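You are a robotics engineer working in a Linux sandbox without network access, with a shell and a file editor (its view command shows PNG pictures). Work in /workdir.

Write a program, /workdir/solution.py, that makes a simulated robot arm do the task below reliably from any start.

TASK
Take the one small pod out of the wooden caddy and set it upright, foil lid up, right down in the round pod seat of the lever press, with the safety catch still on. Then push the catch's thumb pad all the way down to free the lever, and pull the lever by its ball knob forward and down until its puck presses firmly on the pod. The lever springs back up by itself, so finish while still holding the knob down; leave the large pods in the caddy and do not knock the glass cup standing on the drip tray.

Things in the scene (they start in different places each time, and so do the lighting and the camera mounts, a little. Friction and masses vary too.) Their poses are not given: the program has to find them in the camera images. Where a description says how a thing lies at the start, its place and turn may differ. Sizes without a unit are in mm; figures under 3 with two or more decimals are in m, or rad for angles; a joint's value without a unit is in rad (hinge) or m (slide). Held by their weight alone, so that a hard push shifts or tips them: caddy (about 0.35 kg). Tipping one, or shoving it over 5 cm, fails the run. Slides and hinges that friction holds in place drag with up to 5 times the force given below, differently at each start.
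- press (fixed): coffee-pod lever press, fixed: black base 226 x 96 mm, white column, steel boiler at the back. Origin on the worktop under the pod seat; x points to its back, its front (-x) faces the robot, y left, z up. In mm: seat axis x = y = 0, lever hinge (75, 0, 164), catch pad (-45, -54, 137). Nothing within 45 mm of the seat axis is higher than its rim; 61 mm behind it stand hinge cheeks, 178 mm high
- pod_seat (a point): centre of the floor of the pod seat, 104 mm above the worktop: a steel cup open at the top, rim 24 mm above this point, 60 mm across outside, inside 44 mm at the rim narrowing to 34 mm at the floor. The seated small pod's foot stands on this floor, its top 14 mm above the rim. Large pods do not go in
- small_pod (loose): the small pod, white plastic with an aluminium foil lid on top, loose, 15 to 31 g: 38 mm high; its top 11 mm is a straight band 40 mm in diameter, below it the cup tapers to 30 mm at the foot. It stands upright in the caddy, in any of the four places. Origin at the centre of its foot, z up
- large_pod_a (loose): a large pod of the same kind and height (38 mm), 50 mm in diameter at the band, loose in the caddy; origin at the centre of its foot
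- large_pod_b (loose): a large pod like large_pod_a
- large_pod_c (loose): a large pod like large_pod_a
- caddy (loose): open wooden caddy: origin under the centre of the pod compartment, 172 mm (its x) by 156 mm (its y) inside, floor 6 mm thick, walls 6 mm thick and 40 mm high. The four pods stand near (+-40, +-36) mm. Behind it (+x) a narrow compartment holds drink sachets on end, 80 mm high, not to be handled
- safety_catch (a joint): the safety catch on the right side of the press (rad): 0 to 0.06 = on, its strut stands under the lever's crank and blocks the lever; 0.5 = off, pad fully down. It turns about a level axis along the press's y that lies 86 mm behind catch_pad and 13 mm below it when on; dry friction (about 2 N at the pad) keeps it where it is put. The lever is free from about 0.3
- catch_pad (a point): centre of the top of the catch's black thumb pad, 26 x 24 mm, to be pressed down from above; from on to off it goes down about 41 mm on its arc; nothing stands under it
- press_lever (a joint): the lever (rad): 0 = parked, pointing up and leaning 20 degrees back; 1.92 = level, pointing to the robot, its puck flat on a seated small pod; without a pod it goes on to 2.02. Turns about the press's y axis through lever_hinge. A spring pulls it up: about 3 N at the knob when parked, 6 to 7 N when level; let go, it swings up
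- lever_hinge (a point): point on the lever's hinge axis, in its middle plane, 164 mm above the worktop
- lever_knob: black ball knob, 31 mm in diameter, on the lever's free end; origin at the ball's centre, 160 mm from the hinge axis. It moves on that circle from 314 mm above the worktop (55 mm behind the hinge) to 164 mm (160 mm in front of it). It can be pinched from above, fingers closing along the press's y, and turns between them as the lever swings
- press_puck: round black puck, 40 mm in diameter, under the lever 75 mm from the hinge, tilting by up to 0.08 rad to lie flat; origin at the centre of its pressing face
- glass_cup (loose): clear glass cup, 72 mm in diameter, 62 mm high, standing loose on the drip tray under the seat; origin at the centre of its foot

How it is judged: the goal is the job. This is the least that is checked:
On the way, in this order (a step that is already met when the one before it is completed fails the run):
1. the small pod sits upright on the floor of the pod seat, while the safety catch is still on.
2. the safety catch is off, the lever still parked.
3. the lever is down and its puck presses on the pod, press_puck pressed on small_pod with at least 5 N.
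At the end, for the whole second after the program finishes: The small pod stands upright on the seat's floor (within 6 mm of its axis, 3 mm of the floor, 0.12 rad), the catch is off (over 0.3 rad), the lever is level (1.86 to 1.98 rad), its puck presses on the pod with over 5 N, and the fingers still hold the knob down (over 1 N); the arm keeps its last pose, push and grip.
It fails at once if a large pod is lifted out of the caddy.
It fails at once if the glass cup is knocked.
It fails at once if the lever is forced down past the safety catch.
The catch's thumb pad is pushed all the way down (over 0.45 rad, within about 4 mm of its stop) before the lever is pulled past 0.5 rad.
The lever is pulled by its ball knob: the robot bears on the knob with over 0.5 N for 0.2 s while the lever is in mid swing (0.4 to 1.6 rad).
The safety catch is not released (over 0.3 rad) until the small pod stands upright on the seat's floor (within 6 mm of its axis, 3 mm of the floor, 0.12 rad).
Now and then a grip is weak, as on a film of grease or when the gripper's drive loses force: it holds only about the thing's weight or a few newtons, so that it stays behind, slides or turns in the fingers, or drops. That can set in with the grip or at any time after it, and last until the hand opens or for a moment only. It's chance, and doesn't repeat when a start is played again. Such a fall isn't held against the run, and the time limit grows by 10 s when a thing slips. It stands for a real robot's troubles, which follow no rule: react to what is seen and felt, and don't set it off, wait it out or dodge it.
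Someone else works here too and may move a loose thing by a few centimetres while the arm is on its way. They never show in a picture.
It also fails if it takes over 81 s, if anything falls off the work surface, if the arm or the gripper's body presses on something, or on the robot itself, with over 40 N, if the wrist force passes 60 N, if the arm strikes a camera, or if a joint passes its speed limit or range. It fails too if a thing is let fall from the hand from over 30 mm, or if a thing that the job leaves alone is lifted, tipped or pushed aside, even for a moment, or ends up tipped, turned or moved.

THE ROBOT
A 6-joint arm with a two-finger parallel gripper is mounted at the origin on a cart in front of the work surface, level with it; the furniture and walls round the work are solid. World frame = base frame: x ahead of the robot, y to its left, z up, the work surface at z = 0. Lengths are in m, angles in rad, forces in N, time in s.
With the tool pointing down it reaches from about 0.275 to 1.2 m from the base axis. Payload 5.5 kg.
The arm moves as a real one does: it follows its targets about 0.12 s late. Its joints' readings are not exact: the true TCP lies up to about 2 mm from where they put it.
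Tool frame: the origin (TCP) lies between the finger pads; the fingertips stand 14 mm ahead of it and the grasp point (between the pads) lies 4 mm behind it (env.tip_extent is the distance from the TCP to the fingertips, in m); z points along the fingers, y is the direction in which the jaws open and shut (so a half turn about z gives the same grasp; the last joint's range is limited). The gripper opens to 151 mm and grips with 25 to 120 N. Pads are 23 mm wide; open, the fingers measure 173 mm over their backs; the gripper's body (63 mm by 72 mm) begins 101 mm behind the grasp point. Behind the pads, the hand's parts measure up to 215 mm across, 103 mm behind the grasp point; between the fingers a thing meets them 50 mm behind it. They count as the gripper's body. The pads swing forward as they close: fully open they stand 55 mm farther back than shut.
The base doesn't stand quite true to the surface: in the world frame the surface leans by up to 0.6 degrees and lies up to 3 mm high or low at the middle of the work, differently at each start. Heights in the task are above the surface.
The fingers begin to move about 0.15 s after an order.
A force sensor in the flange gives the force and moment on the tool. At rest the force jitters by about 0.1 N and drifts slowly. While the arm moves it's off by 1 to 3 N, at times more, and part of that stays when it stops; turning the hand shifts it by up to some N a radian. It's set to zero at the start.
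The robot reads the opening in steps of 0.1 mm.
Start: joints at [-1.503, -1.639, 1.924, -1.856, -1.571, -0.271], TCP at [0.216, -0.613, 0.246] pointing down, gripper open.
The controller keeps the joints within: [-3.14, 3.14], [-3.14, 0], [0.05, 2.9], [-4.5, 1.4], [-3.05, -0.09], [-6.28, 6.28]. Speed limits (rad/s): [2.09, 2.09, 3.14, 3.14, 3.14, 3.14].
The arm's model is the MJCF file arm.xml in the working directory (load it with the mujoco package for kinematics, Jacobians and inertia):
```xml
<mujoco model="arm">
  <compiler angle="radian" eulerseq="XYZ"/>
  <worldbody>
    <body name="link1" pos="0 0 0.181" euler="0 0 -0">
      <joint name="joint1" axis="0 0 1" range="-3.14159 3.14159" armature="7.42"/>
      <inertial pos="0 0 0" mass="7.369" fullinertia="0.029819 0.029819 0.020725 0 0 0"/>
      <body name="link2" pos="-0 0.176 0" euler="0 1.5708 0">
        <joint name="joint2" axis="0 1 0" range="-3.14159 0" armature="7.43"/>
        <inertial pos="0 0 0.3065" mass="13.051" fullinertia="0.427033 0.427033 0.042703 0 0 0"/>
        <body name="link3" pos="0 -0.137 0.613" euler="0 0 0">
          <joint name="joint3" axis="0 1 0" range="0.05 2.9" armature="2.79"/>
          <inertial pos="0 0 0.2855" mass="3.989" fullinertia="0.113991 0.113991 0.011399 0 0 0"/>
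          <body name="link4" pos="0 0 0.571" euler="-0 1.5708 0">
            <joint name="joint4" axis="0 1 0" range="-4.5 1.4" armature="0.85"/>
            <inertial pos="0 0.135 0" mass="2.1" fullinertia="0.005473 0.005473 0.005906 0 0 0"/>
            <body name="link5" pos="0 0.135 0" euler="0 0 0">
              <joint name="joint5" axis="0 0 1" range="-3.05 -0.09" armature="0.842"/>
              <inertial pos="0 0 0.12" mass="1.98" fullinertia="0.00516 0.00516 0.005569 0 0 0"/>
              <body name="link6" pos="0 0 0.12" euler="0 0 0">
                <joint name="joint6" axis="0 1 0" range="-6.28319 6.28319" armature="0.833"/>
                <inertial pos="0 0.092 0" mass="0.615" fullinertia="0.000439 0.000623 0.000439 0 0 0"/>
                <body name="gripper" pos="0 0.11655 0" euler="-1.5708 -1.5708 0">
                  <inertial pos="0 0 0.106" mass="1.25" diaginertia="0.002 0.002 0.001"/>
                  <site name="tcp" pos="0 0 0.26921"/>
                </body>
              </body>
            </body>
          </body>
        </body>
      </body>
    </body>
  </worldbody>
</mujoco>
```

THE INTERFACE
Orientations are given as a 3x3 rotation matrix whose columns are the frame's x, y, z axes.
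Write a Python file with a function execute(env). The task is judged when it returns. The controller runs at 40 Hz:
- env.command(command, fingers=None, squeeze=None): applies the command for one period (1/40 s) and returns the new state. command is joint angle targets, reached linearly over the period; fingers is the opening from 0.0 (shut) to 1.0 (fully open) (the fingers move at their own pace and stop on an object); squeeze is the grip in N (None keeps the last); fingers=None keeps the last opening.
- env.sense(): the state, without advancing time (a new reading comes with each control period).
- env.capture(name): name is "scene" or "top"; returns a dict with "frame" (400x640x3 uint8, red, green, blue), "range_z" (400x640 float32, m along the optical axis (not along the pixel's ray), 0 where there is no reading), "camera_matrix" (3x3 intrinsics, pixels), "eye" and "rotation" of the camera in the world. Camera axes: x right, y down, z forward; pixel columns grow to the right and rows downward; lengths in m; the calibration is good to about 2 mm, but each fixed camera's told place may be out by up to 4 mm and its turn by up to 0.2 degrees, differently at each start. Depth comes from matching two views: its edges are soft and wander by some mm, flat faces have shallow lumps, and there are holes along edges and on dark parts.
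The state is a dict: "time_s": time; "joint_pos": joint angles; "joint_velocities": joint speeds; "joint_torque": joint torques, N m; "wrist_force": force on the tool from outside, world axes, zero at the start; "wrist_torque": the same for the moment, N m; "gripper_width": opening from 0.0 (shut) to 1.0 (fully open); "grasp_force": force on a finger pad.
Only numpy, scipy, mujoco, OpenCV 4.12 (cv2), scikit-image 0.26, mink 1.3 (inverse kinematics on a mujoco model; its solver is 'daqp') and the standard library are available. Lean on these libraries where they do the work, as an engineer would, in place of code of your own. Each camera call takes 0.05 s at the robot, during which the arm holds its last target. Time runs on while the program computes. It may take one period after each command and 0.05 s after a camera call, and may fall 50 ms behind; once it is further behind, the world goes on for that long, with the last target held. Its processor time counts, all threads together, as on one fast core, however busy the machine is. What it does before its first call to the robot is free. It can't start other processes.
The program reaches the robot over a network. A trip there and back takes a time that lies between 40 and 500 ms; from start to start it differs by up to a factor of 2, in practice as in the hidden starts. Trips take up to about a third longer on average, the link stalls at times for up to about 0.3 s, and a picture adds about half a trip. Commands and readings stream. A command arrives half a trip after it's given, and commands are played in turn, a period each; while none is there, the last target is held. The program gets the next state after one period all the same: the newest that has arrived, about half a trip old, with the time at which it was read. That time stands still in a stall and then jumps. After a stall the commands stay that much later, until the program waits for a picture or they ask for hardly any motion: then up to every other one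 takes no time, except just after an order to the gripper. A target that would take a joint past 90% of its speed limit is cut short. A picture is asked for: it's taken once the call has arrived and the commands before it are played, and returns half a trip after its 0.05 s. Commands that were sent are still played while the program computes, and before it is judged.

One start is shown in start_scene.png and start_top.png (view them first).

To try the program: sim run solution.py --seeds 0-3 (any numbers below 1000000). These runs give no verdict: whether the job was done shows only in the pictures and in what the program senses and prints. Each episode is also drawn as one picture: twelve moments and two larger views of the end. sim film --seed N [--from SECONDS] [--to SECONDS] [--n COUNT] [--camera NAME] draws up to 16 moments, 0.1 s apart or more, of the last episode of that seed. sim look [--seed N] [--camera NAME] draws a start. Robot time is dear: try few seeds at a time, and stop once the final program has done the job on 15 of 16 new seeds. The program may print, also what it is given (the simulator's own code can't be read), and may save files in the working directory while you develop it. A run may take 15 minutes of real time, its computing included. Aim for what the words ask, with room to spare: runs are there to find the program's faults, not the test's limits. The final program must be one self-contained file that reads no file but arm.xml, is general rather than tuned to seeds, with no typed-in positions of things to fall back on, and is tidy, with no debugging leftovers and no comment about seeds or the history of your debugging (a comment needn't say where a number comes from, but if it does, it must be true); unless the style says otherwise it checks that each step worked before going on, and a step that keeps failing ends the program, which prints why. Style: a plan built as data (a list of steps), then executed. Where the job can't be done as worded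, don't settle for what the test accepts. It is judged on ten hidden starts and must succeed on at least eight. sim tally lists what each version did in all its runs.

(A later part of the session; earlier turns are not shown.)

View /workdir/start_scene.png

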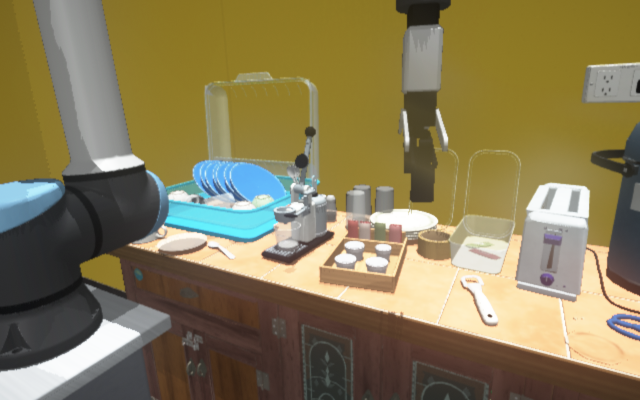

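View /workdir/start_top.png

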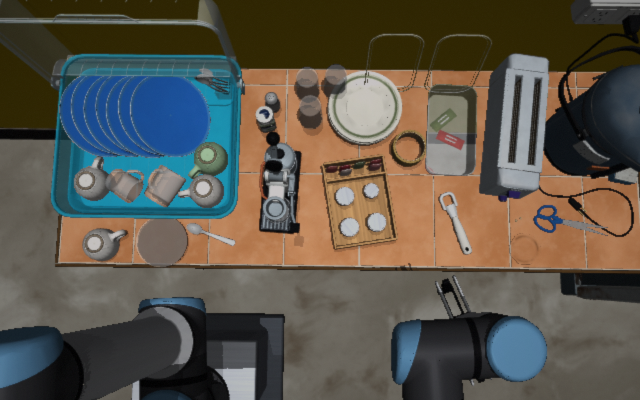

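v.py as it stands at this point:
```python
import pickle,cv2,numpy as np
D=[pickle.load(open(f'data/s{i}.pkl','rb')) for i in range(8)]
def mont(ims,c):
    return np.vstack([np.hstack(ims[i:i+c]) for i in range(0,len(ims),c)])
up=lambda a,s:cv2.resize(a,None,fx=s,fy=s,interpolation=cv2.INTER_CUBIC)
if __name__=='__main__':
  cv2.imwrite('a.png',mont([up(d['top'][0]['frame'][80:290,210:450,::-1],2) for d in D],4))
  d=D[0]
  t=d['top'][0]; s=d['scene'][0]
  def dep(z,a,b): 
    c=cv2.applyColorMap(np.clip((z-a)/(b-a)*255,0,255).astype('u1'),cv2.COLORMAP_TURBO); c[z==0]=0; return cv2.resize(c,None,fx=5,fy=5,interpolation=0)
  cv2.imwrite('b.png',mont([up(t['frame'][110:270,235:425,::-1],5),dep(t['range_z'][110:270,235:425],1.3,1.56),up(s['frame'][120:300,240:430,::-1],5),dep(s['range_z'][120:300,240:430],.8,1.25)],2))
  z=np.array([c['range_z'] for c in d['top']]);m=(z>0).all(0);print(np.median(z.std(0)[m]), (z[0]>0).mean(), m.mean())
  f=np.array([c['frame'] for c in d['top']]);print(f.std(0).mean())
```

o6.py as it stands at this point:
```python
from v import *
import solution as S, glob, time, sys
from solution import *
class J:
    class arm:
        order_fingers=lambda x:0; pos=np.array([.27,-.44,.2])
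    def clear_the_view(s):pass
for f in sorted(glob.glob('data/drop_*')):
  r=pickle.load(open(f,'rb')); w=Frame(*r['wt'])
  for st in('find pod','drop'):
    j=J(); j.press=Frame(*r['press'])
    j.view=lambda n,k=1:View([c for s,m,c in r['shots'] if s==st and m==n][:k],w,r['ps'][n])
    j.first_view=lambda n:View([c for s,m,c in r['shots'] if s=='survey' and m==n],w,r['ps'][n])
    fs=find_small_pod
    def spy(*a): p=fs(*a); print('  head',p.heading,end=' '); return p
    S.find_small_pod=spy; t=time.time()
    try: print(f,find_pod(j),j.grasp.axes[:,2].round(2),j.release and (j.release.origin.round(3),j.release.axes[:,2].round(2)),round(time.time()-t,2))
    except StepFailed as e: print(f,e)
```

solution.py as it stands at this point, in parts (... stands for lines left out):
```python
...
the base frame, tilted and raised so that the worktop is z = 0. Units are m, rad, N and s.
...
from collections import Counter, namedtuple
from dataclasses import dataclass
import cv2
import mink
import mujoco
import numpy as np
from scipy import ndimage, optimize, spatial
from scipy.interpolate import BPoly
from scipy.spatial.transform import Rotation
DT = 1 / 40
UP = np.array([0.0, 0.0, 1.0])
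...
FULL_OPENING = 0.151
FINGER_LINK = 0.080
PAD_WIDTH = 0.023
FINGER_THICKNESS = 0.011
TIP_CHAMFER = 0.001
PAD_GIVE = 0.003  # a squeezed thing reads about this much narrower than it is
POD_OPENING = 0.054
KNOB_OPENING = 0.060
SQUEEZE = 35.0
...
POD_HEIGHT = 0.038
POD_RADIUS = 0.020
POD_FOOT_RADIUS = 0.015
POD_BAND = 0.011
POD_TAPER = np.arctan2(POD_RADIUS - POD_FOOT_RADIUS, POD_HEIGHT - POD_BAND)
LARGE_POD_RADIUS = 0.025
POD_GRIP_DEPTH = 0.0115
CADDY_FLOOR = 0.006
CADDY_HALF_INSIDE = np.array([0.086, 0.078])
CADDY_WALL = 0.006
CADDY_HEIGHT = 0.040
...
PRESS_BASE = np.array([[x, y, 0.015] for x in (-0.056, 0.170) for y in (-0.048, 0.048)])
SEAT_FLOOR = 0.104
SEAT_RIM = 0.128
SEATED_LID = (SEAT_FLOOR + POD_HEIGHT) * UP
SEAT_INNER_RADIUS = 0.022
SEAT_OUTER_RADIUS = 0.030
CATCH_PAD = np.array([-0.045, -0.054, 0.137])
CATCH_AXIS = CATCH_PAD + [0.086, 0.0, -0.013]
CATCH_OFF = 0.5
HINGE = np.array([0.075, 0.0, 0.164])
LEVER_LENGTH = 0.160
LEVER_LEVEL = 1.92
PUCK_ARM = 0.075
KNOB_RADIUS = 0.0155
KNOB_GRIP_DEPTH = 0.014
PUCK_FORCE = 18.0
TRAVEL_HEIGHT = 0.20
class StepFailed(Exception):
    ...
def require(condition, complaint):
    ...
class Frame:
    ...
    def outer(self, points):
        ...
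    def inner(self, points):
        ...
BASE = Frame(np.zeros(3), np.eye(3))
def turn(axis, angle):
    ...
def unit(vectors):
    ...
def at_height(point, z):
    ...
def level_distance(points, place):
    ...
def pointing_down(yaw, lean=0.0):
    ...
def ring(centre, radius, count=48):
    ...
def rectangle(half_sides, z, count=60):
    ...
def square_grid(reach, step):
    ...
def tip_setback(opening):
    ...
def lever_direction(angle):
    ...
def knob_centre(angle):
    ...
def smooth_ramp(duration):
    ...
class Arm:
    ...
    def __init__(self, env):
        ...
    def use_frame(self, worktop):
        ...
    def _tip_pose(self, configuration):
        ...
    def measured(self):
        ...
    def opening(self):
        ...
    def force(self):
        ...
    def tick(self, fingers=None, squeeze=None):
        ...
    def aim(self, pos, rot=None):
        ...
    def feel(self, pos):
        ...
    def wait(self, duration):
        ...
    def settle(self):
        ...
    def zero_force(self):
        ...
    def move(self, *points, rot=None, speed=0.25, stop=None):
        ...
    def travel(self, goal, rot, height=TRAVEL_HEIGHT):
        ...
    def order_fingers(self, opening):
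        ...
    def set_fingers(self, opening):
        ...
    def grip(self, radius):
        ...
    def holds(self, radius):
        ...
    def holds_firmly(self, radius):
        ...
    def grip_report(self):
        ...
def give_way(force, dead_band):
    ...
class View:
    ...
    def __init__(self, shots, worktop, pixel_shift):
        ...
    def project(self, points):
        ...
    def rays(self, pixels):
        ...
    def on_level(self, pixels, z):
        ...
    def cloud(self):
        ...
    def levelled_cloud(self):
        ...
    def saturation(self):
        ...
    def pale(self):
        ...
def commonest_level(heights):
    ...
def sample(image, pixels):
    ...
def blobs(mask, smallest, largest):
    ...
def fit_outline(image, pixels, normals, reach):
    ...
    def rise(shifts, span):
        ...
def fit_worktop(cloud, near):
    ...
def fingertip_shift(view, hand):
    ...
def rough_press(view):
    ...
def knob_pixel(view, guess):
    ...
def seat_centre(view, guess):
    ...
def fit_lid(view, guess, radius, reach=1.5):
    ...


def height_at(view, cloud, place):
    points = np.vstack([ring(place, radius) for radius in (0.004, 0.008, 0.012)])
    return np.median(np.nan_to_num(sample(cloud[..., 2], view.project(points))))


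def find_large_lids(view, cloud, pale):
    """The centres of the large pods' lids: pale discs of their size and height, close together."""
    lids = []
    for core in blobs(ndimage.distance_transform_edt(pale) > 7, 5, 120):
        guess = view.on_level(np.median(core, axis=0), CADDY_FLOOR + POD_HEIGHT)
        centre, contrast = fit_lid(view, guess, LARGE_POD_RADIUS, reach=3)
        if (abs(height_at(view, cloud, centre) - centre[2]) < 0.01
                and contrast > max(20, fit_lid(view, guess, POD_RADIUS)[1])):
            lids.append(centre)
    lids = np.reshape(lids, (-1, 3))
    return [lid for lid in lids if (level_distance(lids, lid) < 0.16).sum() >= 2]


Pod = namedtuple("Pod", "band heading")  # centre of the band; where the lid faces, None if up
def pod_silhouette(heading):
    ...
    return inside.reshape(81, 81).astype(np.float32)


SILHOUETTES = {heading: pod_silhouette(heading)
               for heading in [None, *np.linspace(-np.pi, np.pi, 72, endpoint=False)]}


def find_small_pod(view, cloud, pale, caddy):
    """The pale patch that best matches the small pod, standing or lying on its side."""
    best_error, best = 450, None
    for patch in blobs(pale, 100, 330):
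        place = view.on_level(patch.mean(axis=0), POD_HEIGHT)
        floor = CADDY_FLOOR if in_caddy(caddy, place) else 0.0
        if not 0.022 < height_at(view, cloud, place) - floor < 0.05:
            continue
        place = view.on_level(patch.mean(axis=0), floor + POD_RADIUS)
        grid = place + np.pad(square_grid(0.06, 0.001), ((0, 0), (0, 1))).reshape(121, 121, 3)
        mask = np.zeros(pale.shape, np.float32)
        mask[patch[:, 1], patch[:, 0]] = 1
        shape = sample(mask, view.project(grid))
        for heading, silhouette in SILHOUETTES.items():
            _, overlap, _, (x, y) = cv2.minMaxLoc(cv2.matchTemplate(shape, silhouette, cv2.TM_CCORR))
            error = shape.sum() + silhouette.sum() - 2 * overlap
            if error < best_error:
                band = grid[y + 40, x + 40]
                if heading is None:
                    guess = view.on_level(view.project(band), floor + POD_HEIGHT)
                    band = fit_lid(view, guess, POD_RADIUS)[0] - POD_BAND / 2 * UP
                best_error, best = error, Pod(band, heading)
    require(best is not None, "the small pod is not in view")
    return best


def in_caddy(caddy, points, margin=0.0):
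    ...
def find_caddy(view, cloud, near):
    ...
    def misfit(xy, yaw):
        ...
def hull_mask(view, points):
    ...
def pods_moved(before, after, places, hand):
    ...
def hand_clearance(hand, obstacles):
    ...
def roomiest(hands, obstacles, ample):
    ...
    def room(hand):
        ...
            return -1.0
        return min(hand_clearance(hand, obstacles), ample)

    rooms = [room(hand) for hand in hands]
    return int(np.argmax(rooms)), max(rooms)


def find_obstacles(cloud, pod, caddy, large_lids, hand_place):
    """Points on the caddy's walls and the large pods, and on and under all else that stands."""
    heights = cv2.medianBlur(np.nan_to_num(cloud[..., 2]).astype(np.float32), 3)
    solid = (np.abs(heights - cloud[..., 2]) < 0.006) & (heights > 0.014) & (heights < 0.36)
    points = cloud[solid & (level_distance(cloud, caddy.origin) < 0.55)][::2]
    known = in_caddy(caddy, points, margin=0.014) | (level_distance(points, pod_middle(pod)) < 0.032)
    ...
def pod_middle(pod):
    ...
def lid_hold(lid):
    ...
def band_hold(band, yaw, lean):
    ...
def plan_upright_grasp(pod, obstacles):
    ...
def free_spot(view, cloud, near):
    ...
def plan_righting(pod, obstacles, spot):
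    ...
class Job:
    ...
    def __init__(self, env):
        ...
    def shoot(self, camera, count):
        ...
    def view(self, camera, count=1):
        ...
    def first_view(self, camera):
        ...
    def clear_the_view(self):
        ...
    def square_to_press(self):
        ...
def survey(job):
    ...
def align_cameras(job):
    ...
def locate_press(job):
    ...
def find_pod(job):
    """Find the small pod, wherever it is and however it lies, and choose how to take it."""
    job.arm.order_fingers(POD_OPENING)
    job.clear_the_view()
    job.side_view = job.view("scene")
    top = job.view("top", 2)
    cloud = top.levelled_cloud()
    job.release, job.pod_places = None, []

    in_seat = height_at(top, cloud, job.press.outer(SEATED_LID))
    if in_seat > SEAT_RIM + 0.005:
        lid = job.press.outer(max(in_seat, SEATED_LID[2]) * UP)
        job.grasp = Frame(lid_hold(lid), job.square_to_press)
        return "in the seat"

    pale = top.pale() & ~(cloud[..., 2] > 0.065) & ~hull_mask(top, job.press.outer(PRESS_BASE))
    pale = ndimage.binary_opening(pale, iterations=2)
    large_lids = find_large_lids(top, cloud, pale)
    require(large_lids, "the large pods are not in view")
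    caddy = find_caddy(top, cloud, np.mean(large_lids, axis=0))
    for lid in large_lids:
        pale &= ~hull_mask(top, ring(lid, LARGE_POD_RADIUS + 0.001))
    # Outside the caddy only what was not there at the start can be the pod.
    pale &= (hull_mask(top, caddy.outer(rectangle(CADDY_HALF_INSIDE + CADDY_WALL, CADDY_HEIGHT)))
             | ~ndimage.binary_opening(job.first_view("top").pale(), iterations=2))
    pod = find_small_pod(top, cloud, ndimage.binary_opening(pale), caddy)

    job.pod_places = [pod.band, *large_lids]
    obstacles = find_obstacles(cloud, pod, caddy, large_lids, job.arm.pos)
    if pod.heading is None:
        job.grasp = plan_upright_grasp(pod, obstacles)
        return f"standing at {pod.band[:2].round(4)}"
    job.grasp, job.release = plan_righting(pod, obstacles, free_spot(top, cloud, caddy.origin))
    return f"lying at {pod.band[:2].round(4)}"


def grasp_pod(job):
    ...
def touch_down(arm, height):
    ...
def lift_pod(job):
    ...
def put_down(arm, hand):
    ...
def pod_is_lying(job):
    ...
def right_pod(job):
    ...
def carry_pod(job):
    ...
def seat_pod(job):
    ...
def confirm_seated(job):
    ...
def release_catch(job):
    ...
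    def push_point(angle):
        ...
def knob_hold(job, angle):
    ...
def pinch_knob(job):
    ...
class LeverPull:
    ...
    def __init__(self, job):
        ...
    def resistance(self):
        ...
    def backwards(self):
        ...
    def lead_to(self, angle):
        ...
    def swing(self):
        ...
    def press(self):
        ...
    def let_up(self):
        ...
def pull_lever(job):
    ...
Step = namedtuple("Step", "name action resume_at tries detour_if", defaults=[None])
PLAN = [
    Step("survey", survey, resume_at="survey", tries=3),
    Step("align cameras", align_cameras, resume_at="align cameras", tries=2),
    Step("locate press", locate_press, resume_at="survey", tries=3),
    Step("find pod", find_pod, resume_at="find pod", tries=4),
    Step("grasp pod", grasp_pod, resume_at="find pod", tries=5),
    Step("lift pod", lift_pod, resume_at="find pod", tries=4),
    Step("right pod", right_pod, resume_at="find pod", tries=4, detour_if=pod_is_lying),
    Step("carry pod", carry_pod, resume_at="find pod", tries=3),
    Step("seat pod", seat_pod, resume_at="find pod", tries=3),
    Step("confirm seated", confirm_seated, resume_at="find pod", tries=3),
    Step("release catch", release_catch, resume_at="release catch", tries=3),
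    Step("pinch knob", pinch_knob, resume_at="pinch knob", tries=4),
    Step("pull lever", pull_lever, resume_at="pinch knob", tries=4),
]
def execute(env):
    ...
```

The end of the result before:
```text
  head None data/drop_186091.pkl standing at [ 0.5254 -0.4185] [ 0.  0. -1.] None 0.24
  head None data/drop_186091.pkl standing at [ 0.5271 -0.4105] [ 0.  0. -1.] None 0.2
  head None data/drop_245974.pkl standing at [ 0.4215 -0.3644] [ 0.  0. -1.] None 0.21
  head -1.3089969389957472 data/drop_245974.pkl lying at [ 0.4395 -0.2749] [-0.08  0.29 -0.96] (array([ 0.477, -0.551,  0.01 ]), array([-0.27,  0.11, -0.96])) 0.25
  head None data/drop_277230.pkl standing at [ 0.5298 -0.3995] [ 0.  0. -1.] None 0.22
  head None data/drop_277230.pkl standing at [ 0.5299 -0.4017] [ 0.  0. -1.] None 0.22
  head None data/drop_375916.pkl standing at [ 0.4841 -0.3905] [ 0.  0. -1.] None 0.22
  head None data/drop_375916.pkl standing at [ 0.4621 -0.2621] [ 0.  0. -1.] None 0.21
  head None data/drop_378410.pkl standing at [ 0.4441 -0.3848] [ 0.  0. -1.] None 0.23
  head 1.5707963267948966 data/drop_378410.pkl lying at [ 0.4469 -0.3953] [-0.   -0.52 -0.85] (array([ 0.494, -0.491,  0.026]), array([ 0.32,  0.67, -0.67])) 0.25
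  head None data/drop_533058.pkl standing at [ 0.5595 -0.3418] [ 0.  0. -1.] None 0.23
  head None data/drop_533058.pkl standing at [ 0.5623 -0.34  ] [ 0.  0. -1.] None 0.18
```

```bash
cd /workdir; cat > o7.py <<'E'
from v import *
import glob
from solution import *
P={'186091':(.5271,-.4105),'245974':(.4365,-.265),'277230':(.53,-.4017),'375916':(.4621,-.2621),'378410':(.4469,-.408),'533058':(.5623,-.34)}
ims=[]
for f,p in P.items():
  r=pickle.load(open(f'data/drop_{f}.pkl','rb')); v=View([c for s,m,c in r['shots'] if s=='drop' and m=='top'][:2],Frame(*r['wt']),r['ps']['top'])
  g=v.project(np.r_[p,.03]+np.pad(square_grid(0.06, 0.001), ((0, 0), (0, 1))).reshape(121, 121, 3))
  row=[np.dstack([sample(v.rgb[...,k],g) for k in (2,1,0)])]
  for a in (v.saturation()*400,v.pale()*255.,v.rgb[...,2],np.nan_to_num(v.levelled_cloud()[...,2])*5000): row.append(np.dstack([sample(a,g)]*3))
  ims.append(up(np.vstack(row).clip(0,255).astype('u1'),2.5))
  sh=(sample(v.pale()*1.,g)*(np.hypot(*(np.indices((121,121))-60))<30)).astype('f4')
  e=[sh.sum()+s.sum()-2*cv2.matchTemplate(sh,s,cv2.TM_CCORR).max() for s in SILHOUETTES.values()]; print(f,int(sh.sum()),int(e[0]),np.array(e[1::3]).astype(int))
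cv2.imwrite('a.png',np.hstack(ims))
E
python o7.py
```

View /workdir/a.png

```text
186091 1281 128 [328 344 358 373 377 380 371 375 359 341 322 311 311 351 387 401 394 371
 342 336 341 350 347 337]
245974 1381 348 [427 486 533 532 497 418 302 235 334 459 522 532 505 442 425 455 464 420
 344 349 344 401 453 450]
277230 1261 118 [362 353 353 366 375 381 379 368 349 345 346 348 344 361 367 379 390 388
 359 347 346 343 354 366]
375916 1308 276 [356 400 431 417 373 365 348 399 444 431 380 385 434 492 492 440 339 249
 307 426 493 516 473 403]
378410 1419 345 [449 420 443 435 381 323 316 319 373 419 429 425 450 515 517 483 404 285
 181 285 409 477 506 509]
533058 1280 109 [333 353 357 364 365 359 354 351 347 340 341 341 330 339 359 375 375 371
 339 337 341 348 342 338]
```

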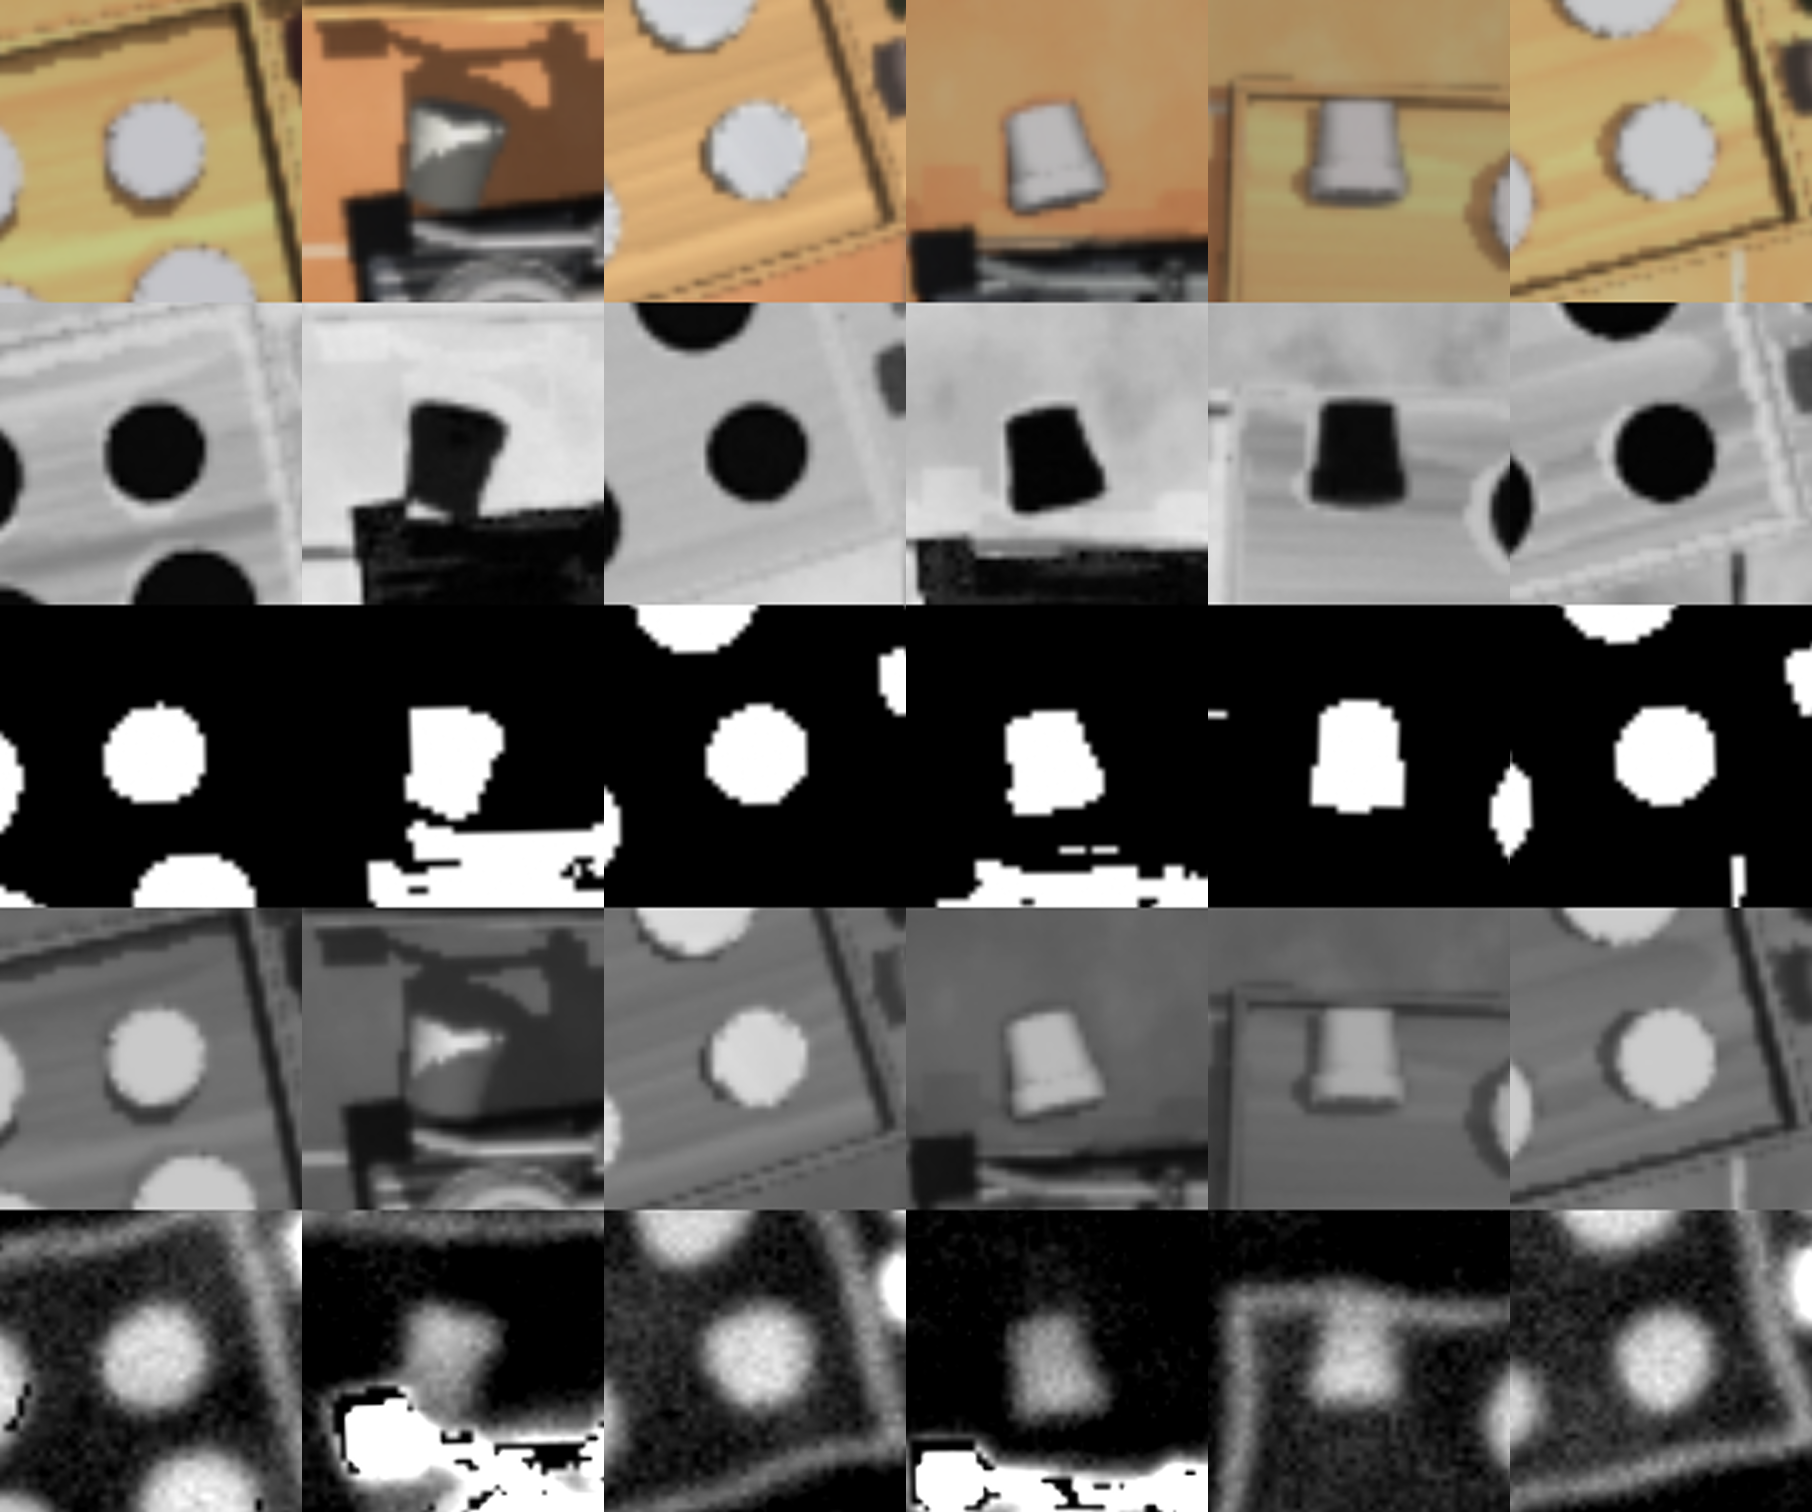

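```bash
cd /workdir; python - <<'E'
s=open('solution.py').read()
def rep(a,b):
    global s
    assert a in s,a; s=s.replace(a,b)
rep('''    pale = ndimage.binary_opening(pale, iterations=2)
    large_lids''','''    large_lids''')
rep("ndimage.binary_opening(pale), caddy)","pale, caddy)")
rep("blobs(pale, 100, 330)","blobs(ndimage.binary_opening(pale, iterations=2), 100, 330)")
rep('''        mask = np.zeros(pale.shape, np.float32)
        mask[patch[:, 1], patch[:, 0]] = 1
        shape = sample(mask, view''','''        mask = np.zeros(pale.shape, np.float32)
        mask[patch[:, 1], patch[:, 0]] = 1
        shape = sample(cv2.dilate(mask, None) * pale, view''')
rep('''2 * overlap
''','''2 * overlap
            if heading is None:
                error += 80  # blur rounds off a lying pod's corners, which favours the disc
''')
rep("best_error, best = 450, None","best_error, best = 500, None  # square mm")
open('solution.py','w').write(s)
E
python o6.py
cat > drop.py <<'E'

_seen=set()
def _once(job,tag):
    if (id(job),tag) in _seen: return False
    _seen.add((id(job),tag)); return True
def _key(job): return int(abs(job.first_shots['top'][0]['eye'][0]*1e7)%1e6)
def _carry(job):
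    a=job.arm; k=_key(job)
    if _once(job,0):
        n={378410:36,375916:39,245974:42}.get(k,34+k%12)-12; old=a.aim; c=[0]
        def aim(*x):
            old(*x); c[0]+=1
            if c[0]==n: a.order_fingers(.043)
            if c[0]==n+10: a.order_fingers(0.)
        a.aim=aim
    return carry_pod(job)
def _pull(job):
    a=job.arm; k=_key(job)
    if _once(job,1):
        n={378410:50,375916:90,245974:150}.get(k,40+k%110); old=a.aim; c=[0]
        def aim(*x):
            old(*x); c[0]+=1
            if c[0]==n: a.order_fingers(.032)
            if c[0]==n+8: a.order_fingers(0.)
        a.aim=aim
    return pull_lever(job)
PLAN[7]=PLAN[7]._replace(action=_carry); PLAN[-1]=PLAN[-1]._replace(action=_pull)
E
sed -i '/^_spy(/d' tail.py
cat solution.py drop.py tail.py > dev.py; sim run dev.py --seeds 2,6,7
```

```text
  head None data/drop_186091.pkl standing at [ 0.5254 -0.4185] [ 0.  0. -1.] None 0.26
  head None data/drop_186091.pkl standing at [ 0.5271 -0.4105] [ 0.  0. -1.] None 0.25
  head None data/drop_245974.pkl standing at [ 0.4215 -0.3644] [ 0.  0. -1.] None 0.24
  head -1.3962634015954636 data/drop_245974.pkl lying at [ 0.4385 -0.2759] [-0.05  0.29 -0.96] (array([ 0.477, -0.551,  0.01 ]), array([-0.27,  0.11, -0.96])) 0.25
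  head None data/drop_277230.pkl standing at [ 0.5298 -0.3995] [ 0.  0. -1.] None 0.24
  head None data/drop_277230.pkl standing at [ 0.5299 -0.4017] [ 0.  0. -1.] None 0.21
  head None data/drop_375916.pkl standing at [ 0.4841 -0.3905] [ 0.  0. -1.] None 0.24
  head 1.3089969389957474 data/drop_375916.pkl the pod lies where the fingers have no room
  head None data/drop_378410.pkl standing at [ 0.4441 -0.3848] [ 0.  0. -1.] None 0.23
  head 1.5707963267948966 data/drop_378410.pkl lying at [ 0.4469 -0.3953] [-0.   -0.52 -0.85] (array([ 0.494, -0.491,  0.026]), array([ 0.32,  0.67, -0.67])) 0.31
  head None data/drop_533058.pkl standing at [ 0.5595 -0.3418] [ 0.  0. -1.] None 0.26
  head None data/drop_533058.pkl standing at [ 0.5623 -0.34  ] [ 0.  0. -1.] None 0.26
seed 2: stopped at 81.00 s: out of time (81.0 s, 0.85 s of it while the program computed)
  peaks (forces smoothed over 0.04 s; joint_speed as a share of its limit): {'wrist_N': 22.04, 'joint_speed': 0.71}
  printed:
      0.5 s  survey: done
      4.3 s  align cameras: done
      4.3 s  locate press: seat at [ 0.4529 -0.1945], turned -0.116 rad
      6.9 s  find pod: standing at [ 0.4214 -0.3655]
     10.9 s  grasp pod: the fingers are 37.3 mm apart and press with 35 N
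     11.5 s  lift pod: done
     12.9 s  carry pod: FAILED, the pod slipped out of the fingers
     15.4 s  find pod: lying at [ 0.4285 -0.2946]
     21.2 s  grasp pod: the fingers are 37.4 mm apart and press with 35 N
     21.9 s  lift pod: done
     27.2 s  right pod: done
     30.3 s  find pod: lying at [ 0.481 -0.553]
     35.8 s  grasp pod: the fingers are 37.4 mm apart and press with 35 N
     36.4 s  lift pod: done
     42.9 s  right pod: done
     46.4 s  find pod: standing at [ 0.4079 -0.573 ]
     50.6 s  grasp pod: the fingers are 37.3 mm apart and press with 35 N
     51.2 s  lift pod: done
     53.4 s  carry pod: done
     57.2 s  seat pod: touched down -0.2 mm from the expected height
     59.5 s  confirm seated: what is in the seat is -1.0 mm off in height, 1.5 mm sideways
     65.6 s  release catch: stopped -1.8 mm from the expected stop with 14.8 N, dragged with 6.5 N
     69.6 s  pinch knob: the fingers are 26.7 mm apart and press with 36 N
     76.7 s  pull lever: FAILED, the knob slipped out of the fingers
     80.0 s  pinch knob: the fingers are 26.7 mm apart and press with 36 N
    data/r_245974.pkl [-0.     -0.      0.0026] [-0.003  -0.0088  1.    ]
seed 6: ran (79.83 s, 0.65 s of it while the program computed)
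  peaks (forces smoothed over 0.04 s; joint_speed as a share of its limit): {'wrist_N': 20.58, 'joint_speed': 0.51}
  printed:
      0.6 s  survey: done
      4.5 s  align cameras: done
      4.5 s  locate press: seat at [ 0.4554 -0.183 ], turned -0.009 rad
      7.3 s  find pod: standing at [ 0.4441 -0.3859]
     11.5 s  grasp pod: the fingers are 37.3 mm apart and press with 35 N
     12.1 s  lift pod: done
     13.6 s  carry pod: FAILED, the pod slipped out of the fingers
     16.1 s  find pod: lying at [ 0.4499 -0.3958]
     21.7 s  grasp pod: the fingers are 37.3 mm apart and press with 35 N
     22.3 s  lift pod: done
     28.2 s  right pod: done
     31.5 s  find pod: standing at [ 0.485 -0.501]
     35.9 s  grasp pod: the fingers are 37.3 mm apart and press with 35 N
     36.5 s  lift pod: done
     38.4 s  carry pod: done
     42.0 s  seat pod: touched down +0.9 mm from the expected height
     44.6 s  confirm seated: FAILED, what is in the seat is +1.2 mm off in height, 7.6 mm sideways
     45.1 s  find pod: in the seat
     49.3 s  grasp pod: the fingers are 37.2 mm apart and press with 35 N
     49.9 s  lift pod: done
     50.5 s  carry pod: done
     53.6 s  seat pod: touched down +2.8 mm from the expected height
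     56.0 s  confirm seated: what is in the seat is +1.1 mm off in height, 0.7 mm sideways
     62.0 s  release catch: stopped -0.8 mm from the expected stop with 11.6 N, dragged with 2.7 N
     66.0 s  pinch knob: the fingers are 26.7 mm apart and press with 36 N
     69.3 s  pull lever: FAILED, the knob slipped out of the fingers
     72.6 s  pinch knob: the fingers are 26.7 mm apart and press with 36 N
     78.4 s  pull lever: at 1.933 rad, the puck presses with about 22 N
    data/r_378410.pkl [ 0.     -0.      0.0062] [ 5.3e-03 -4.0e-04  1.0e+00]
seed 7: ran (86.38 s, 0.82 s of it while the program computed)
  peaks (forces smoothed over 0.04 s; joint_speed as a share of its limit): {'wrist_N': 22.69, 'joint_speed': 0.77}
  printed:
      0.5 s  survey: done
      4.3 s  align cameras: done
      4.3 s  locate press: seat at [ 0.4609 -0.1755], turned -0.061 rad
      6.9 s  find pod: standing at [ 0.4836 -0.3916]
     11.0 s  grasp pod: the fingers are 37.3 mm apart and press with 35 N
     11.7 s  lift pod: done
     13.2 s  carry pod: FAILED, the pod slipped out of the fingers
     15.7 s  find pod: lying at [ 0.4779 -0.2524]
     21.3 s  grasp pod: the fingers are 37.4 mm apart and press with 35 N
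     21.9 s  lift pod: done
     28.7 s  right pod: done
     31.4 s  find pod: lying at [ 0.4556 -0.5845]
     36.1 s  grasp pod: the fingers are 37.4 mm apart and press with 36 N
     36.7 s  lift pod: done
     44.1 s  right pod: done
     47.6 s  find pod: standing at [ 0.4695 -0.284 ]
     52.2 s  grasp pod: the fingers are 37.2 mm apart and press with 37 N
     52.8 s  lift pod: done
     54.0 s  carry pod: done
     58.6 s  seat pod: touched down -3.0 mm from the expected height
     60.9 s  confirm seated: what is in the seat is -3.2 mm off in height, 1.1 mm sideways
     66.8 s  release catch: stopped -1.1 mm from the expected stop with 15.4 N, dragged with 6.6 N
     70.8 s  pinch knob: the fingers are 26.7 mm apart and press with 36 N
     75.9 s  pull lever: FAILED, the knob slipped out of the fingers
     79.1 s  pinch knob: the fingers are 26.7 mm apart and press with 36 N
     85.0 s  pull lever: at 1.933 rad, the puck presses with about 17 N
    data/r_375916.pkl [-0.     -0.      0.0014] [-0.0091 -0.0101  0.9999]
seed 2 drawn, picture: /workdir/pics/film_24_2.png
seed 6 drawn, picture: /workdir/pics/film_24_6.png
seed 7 drawn, picture: /workdir/pics/film_24_7.png
3 run
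```

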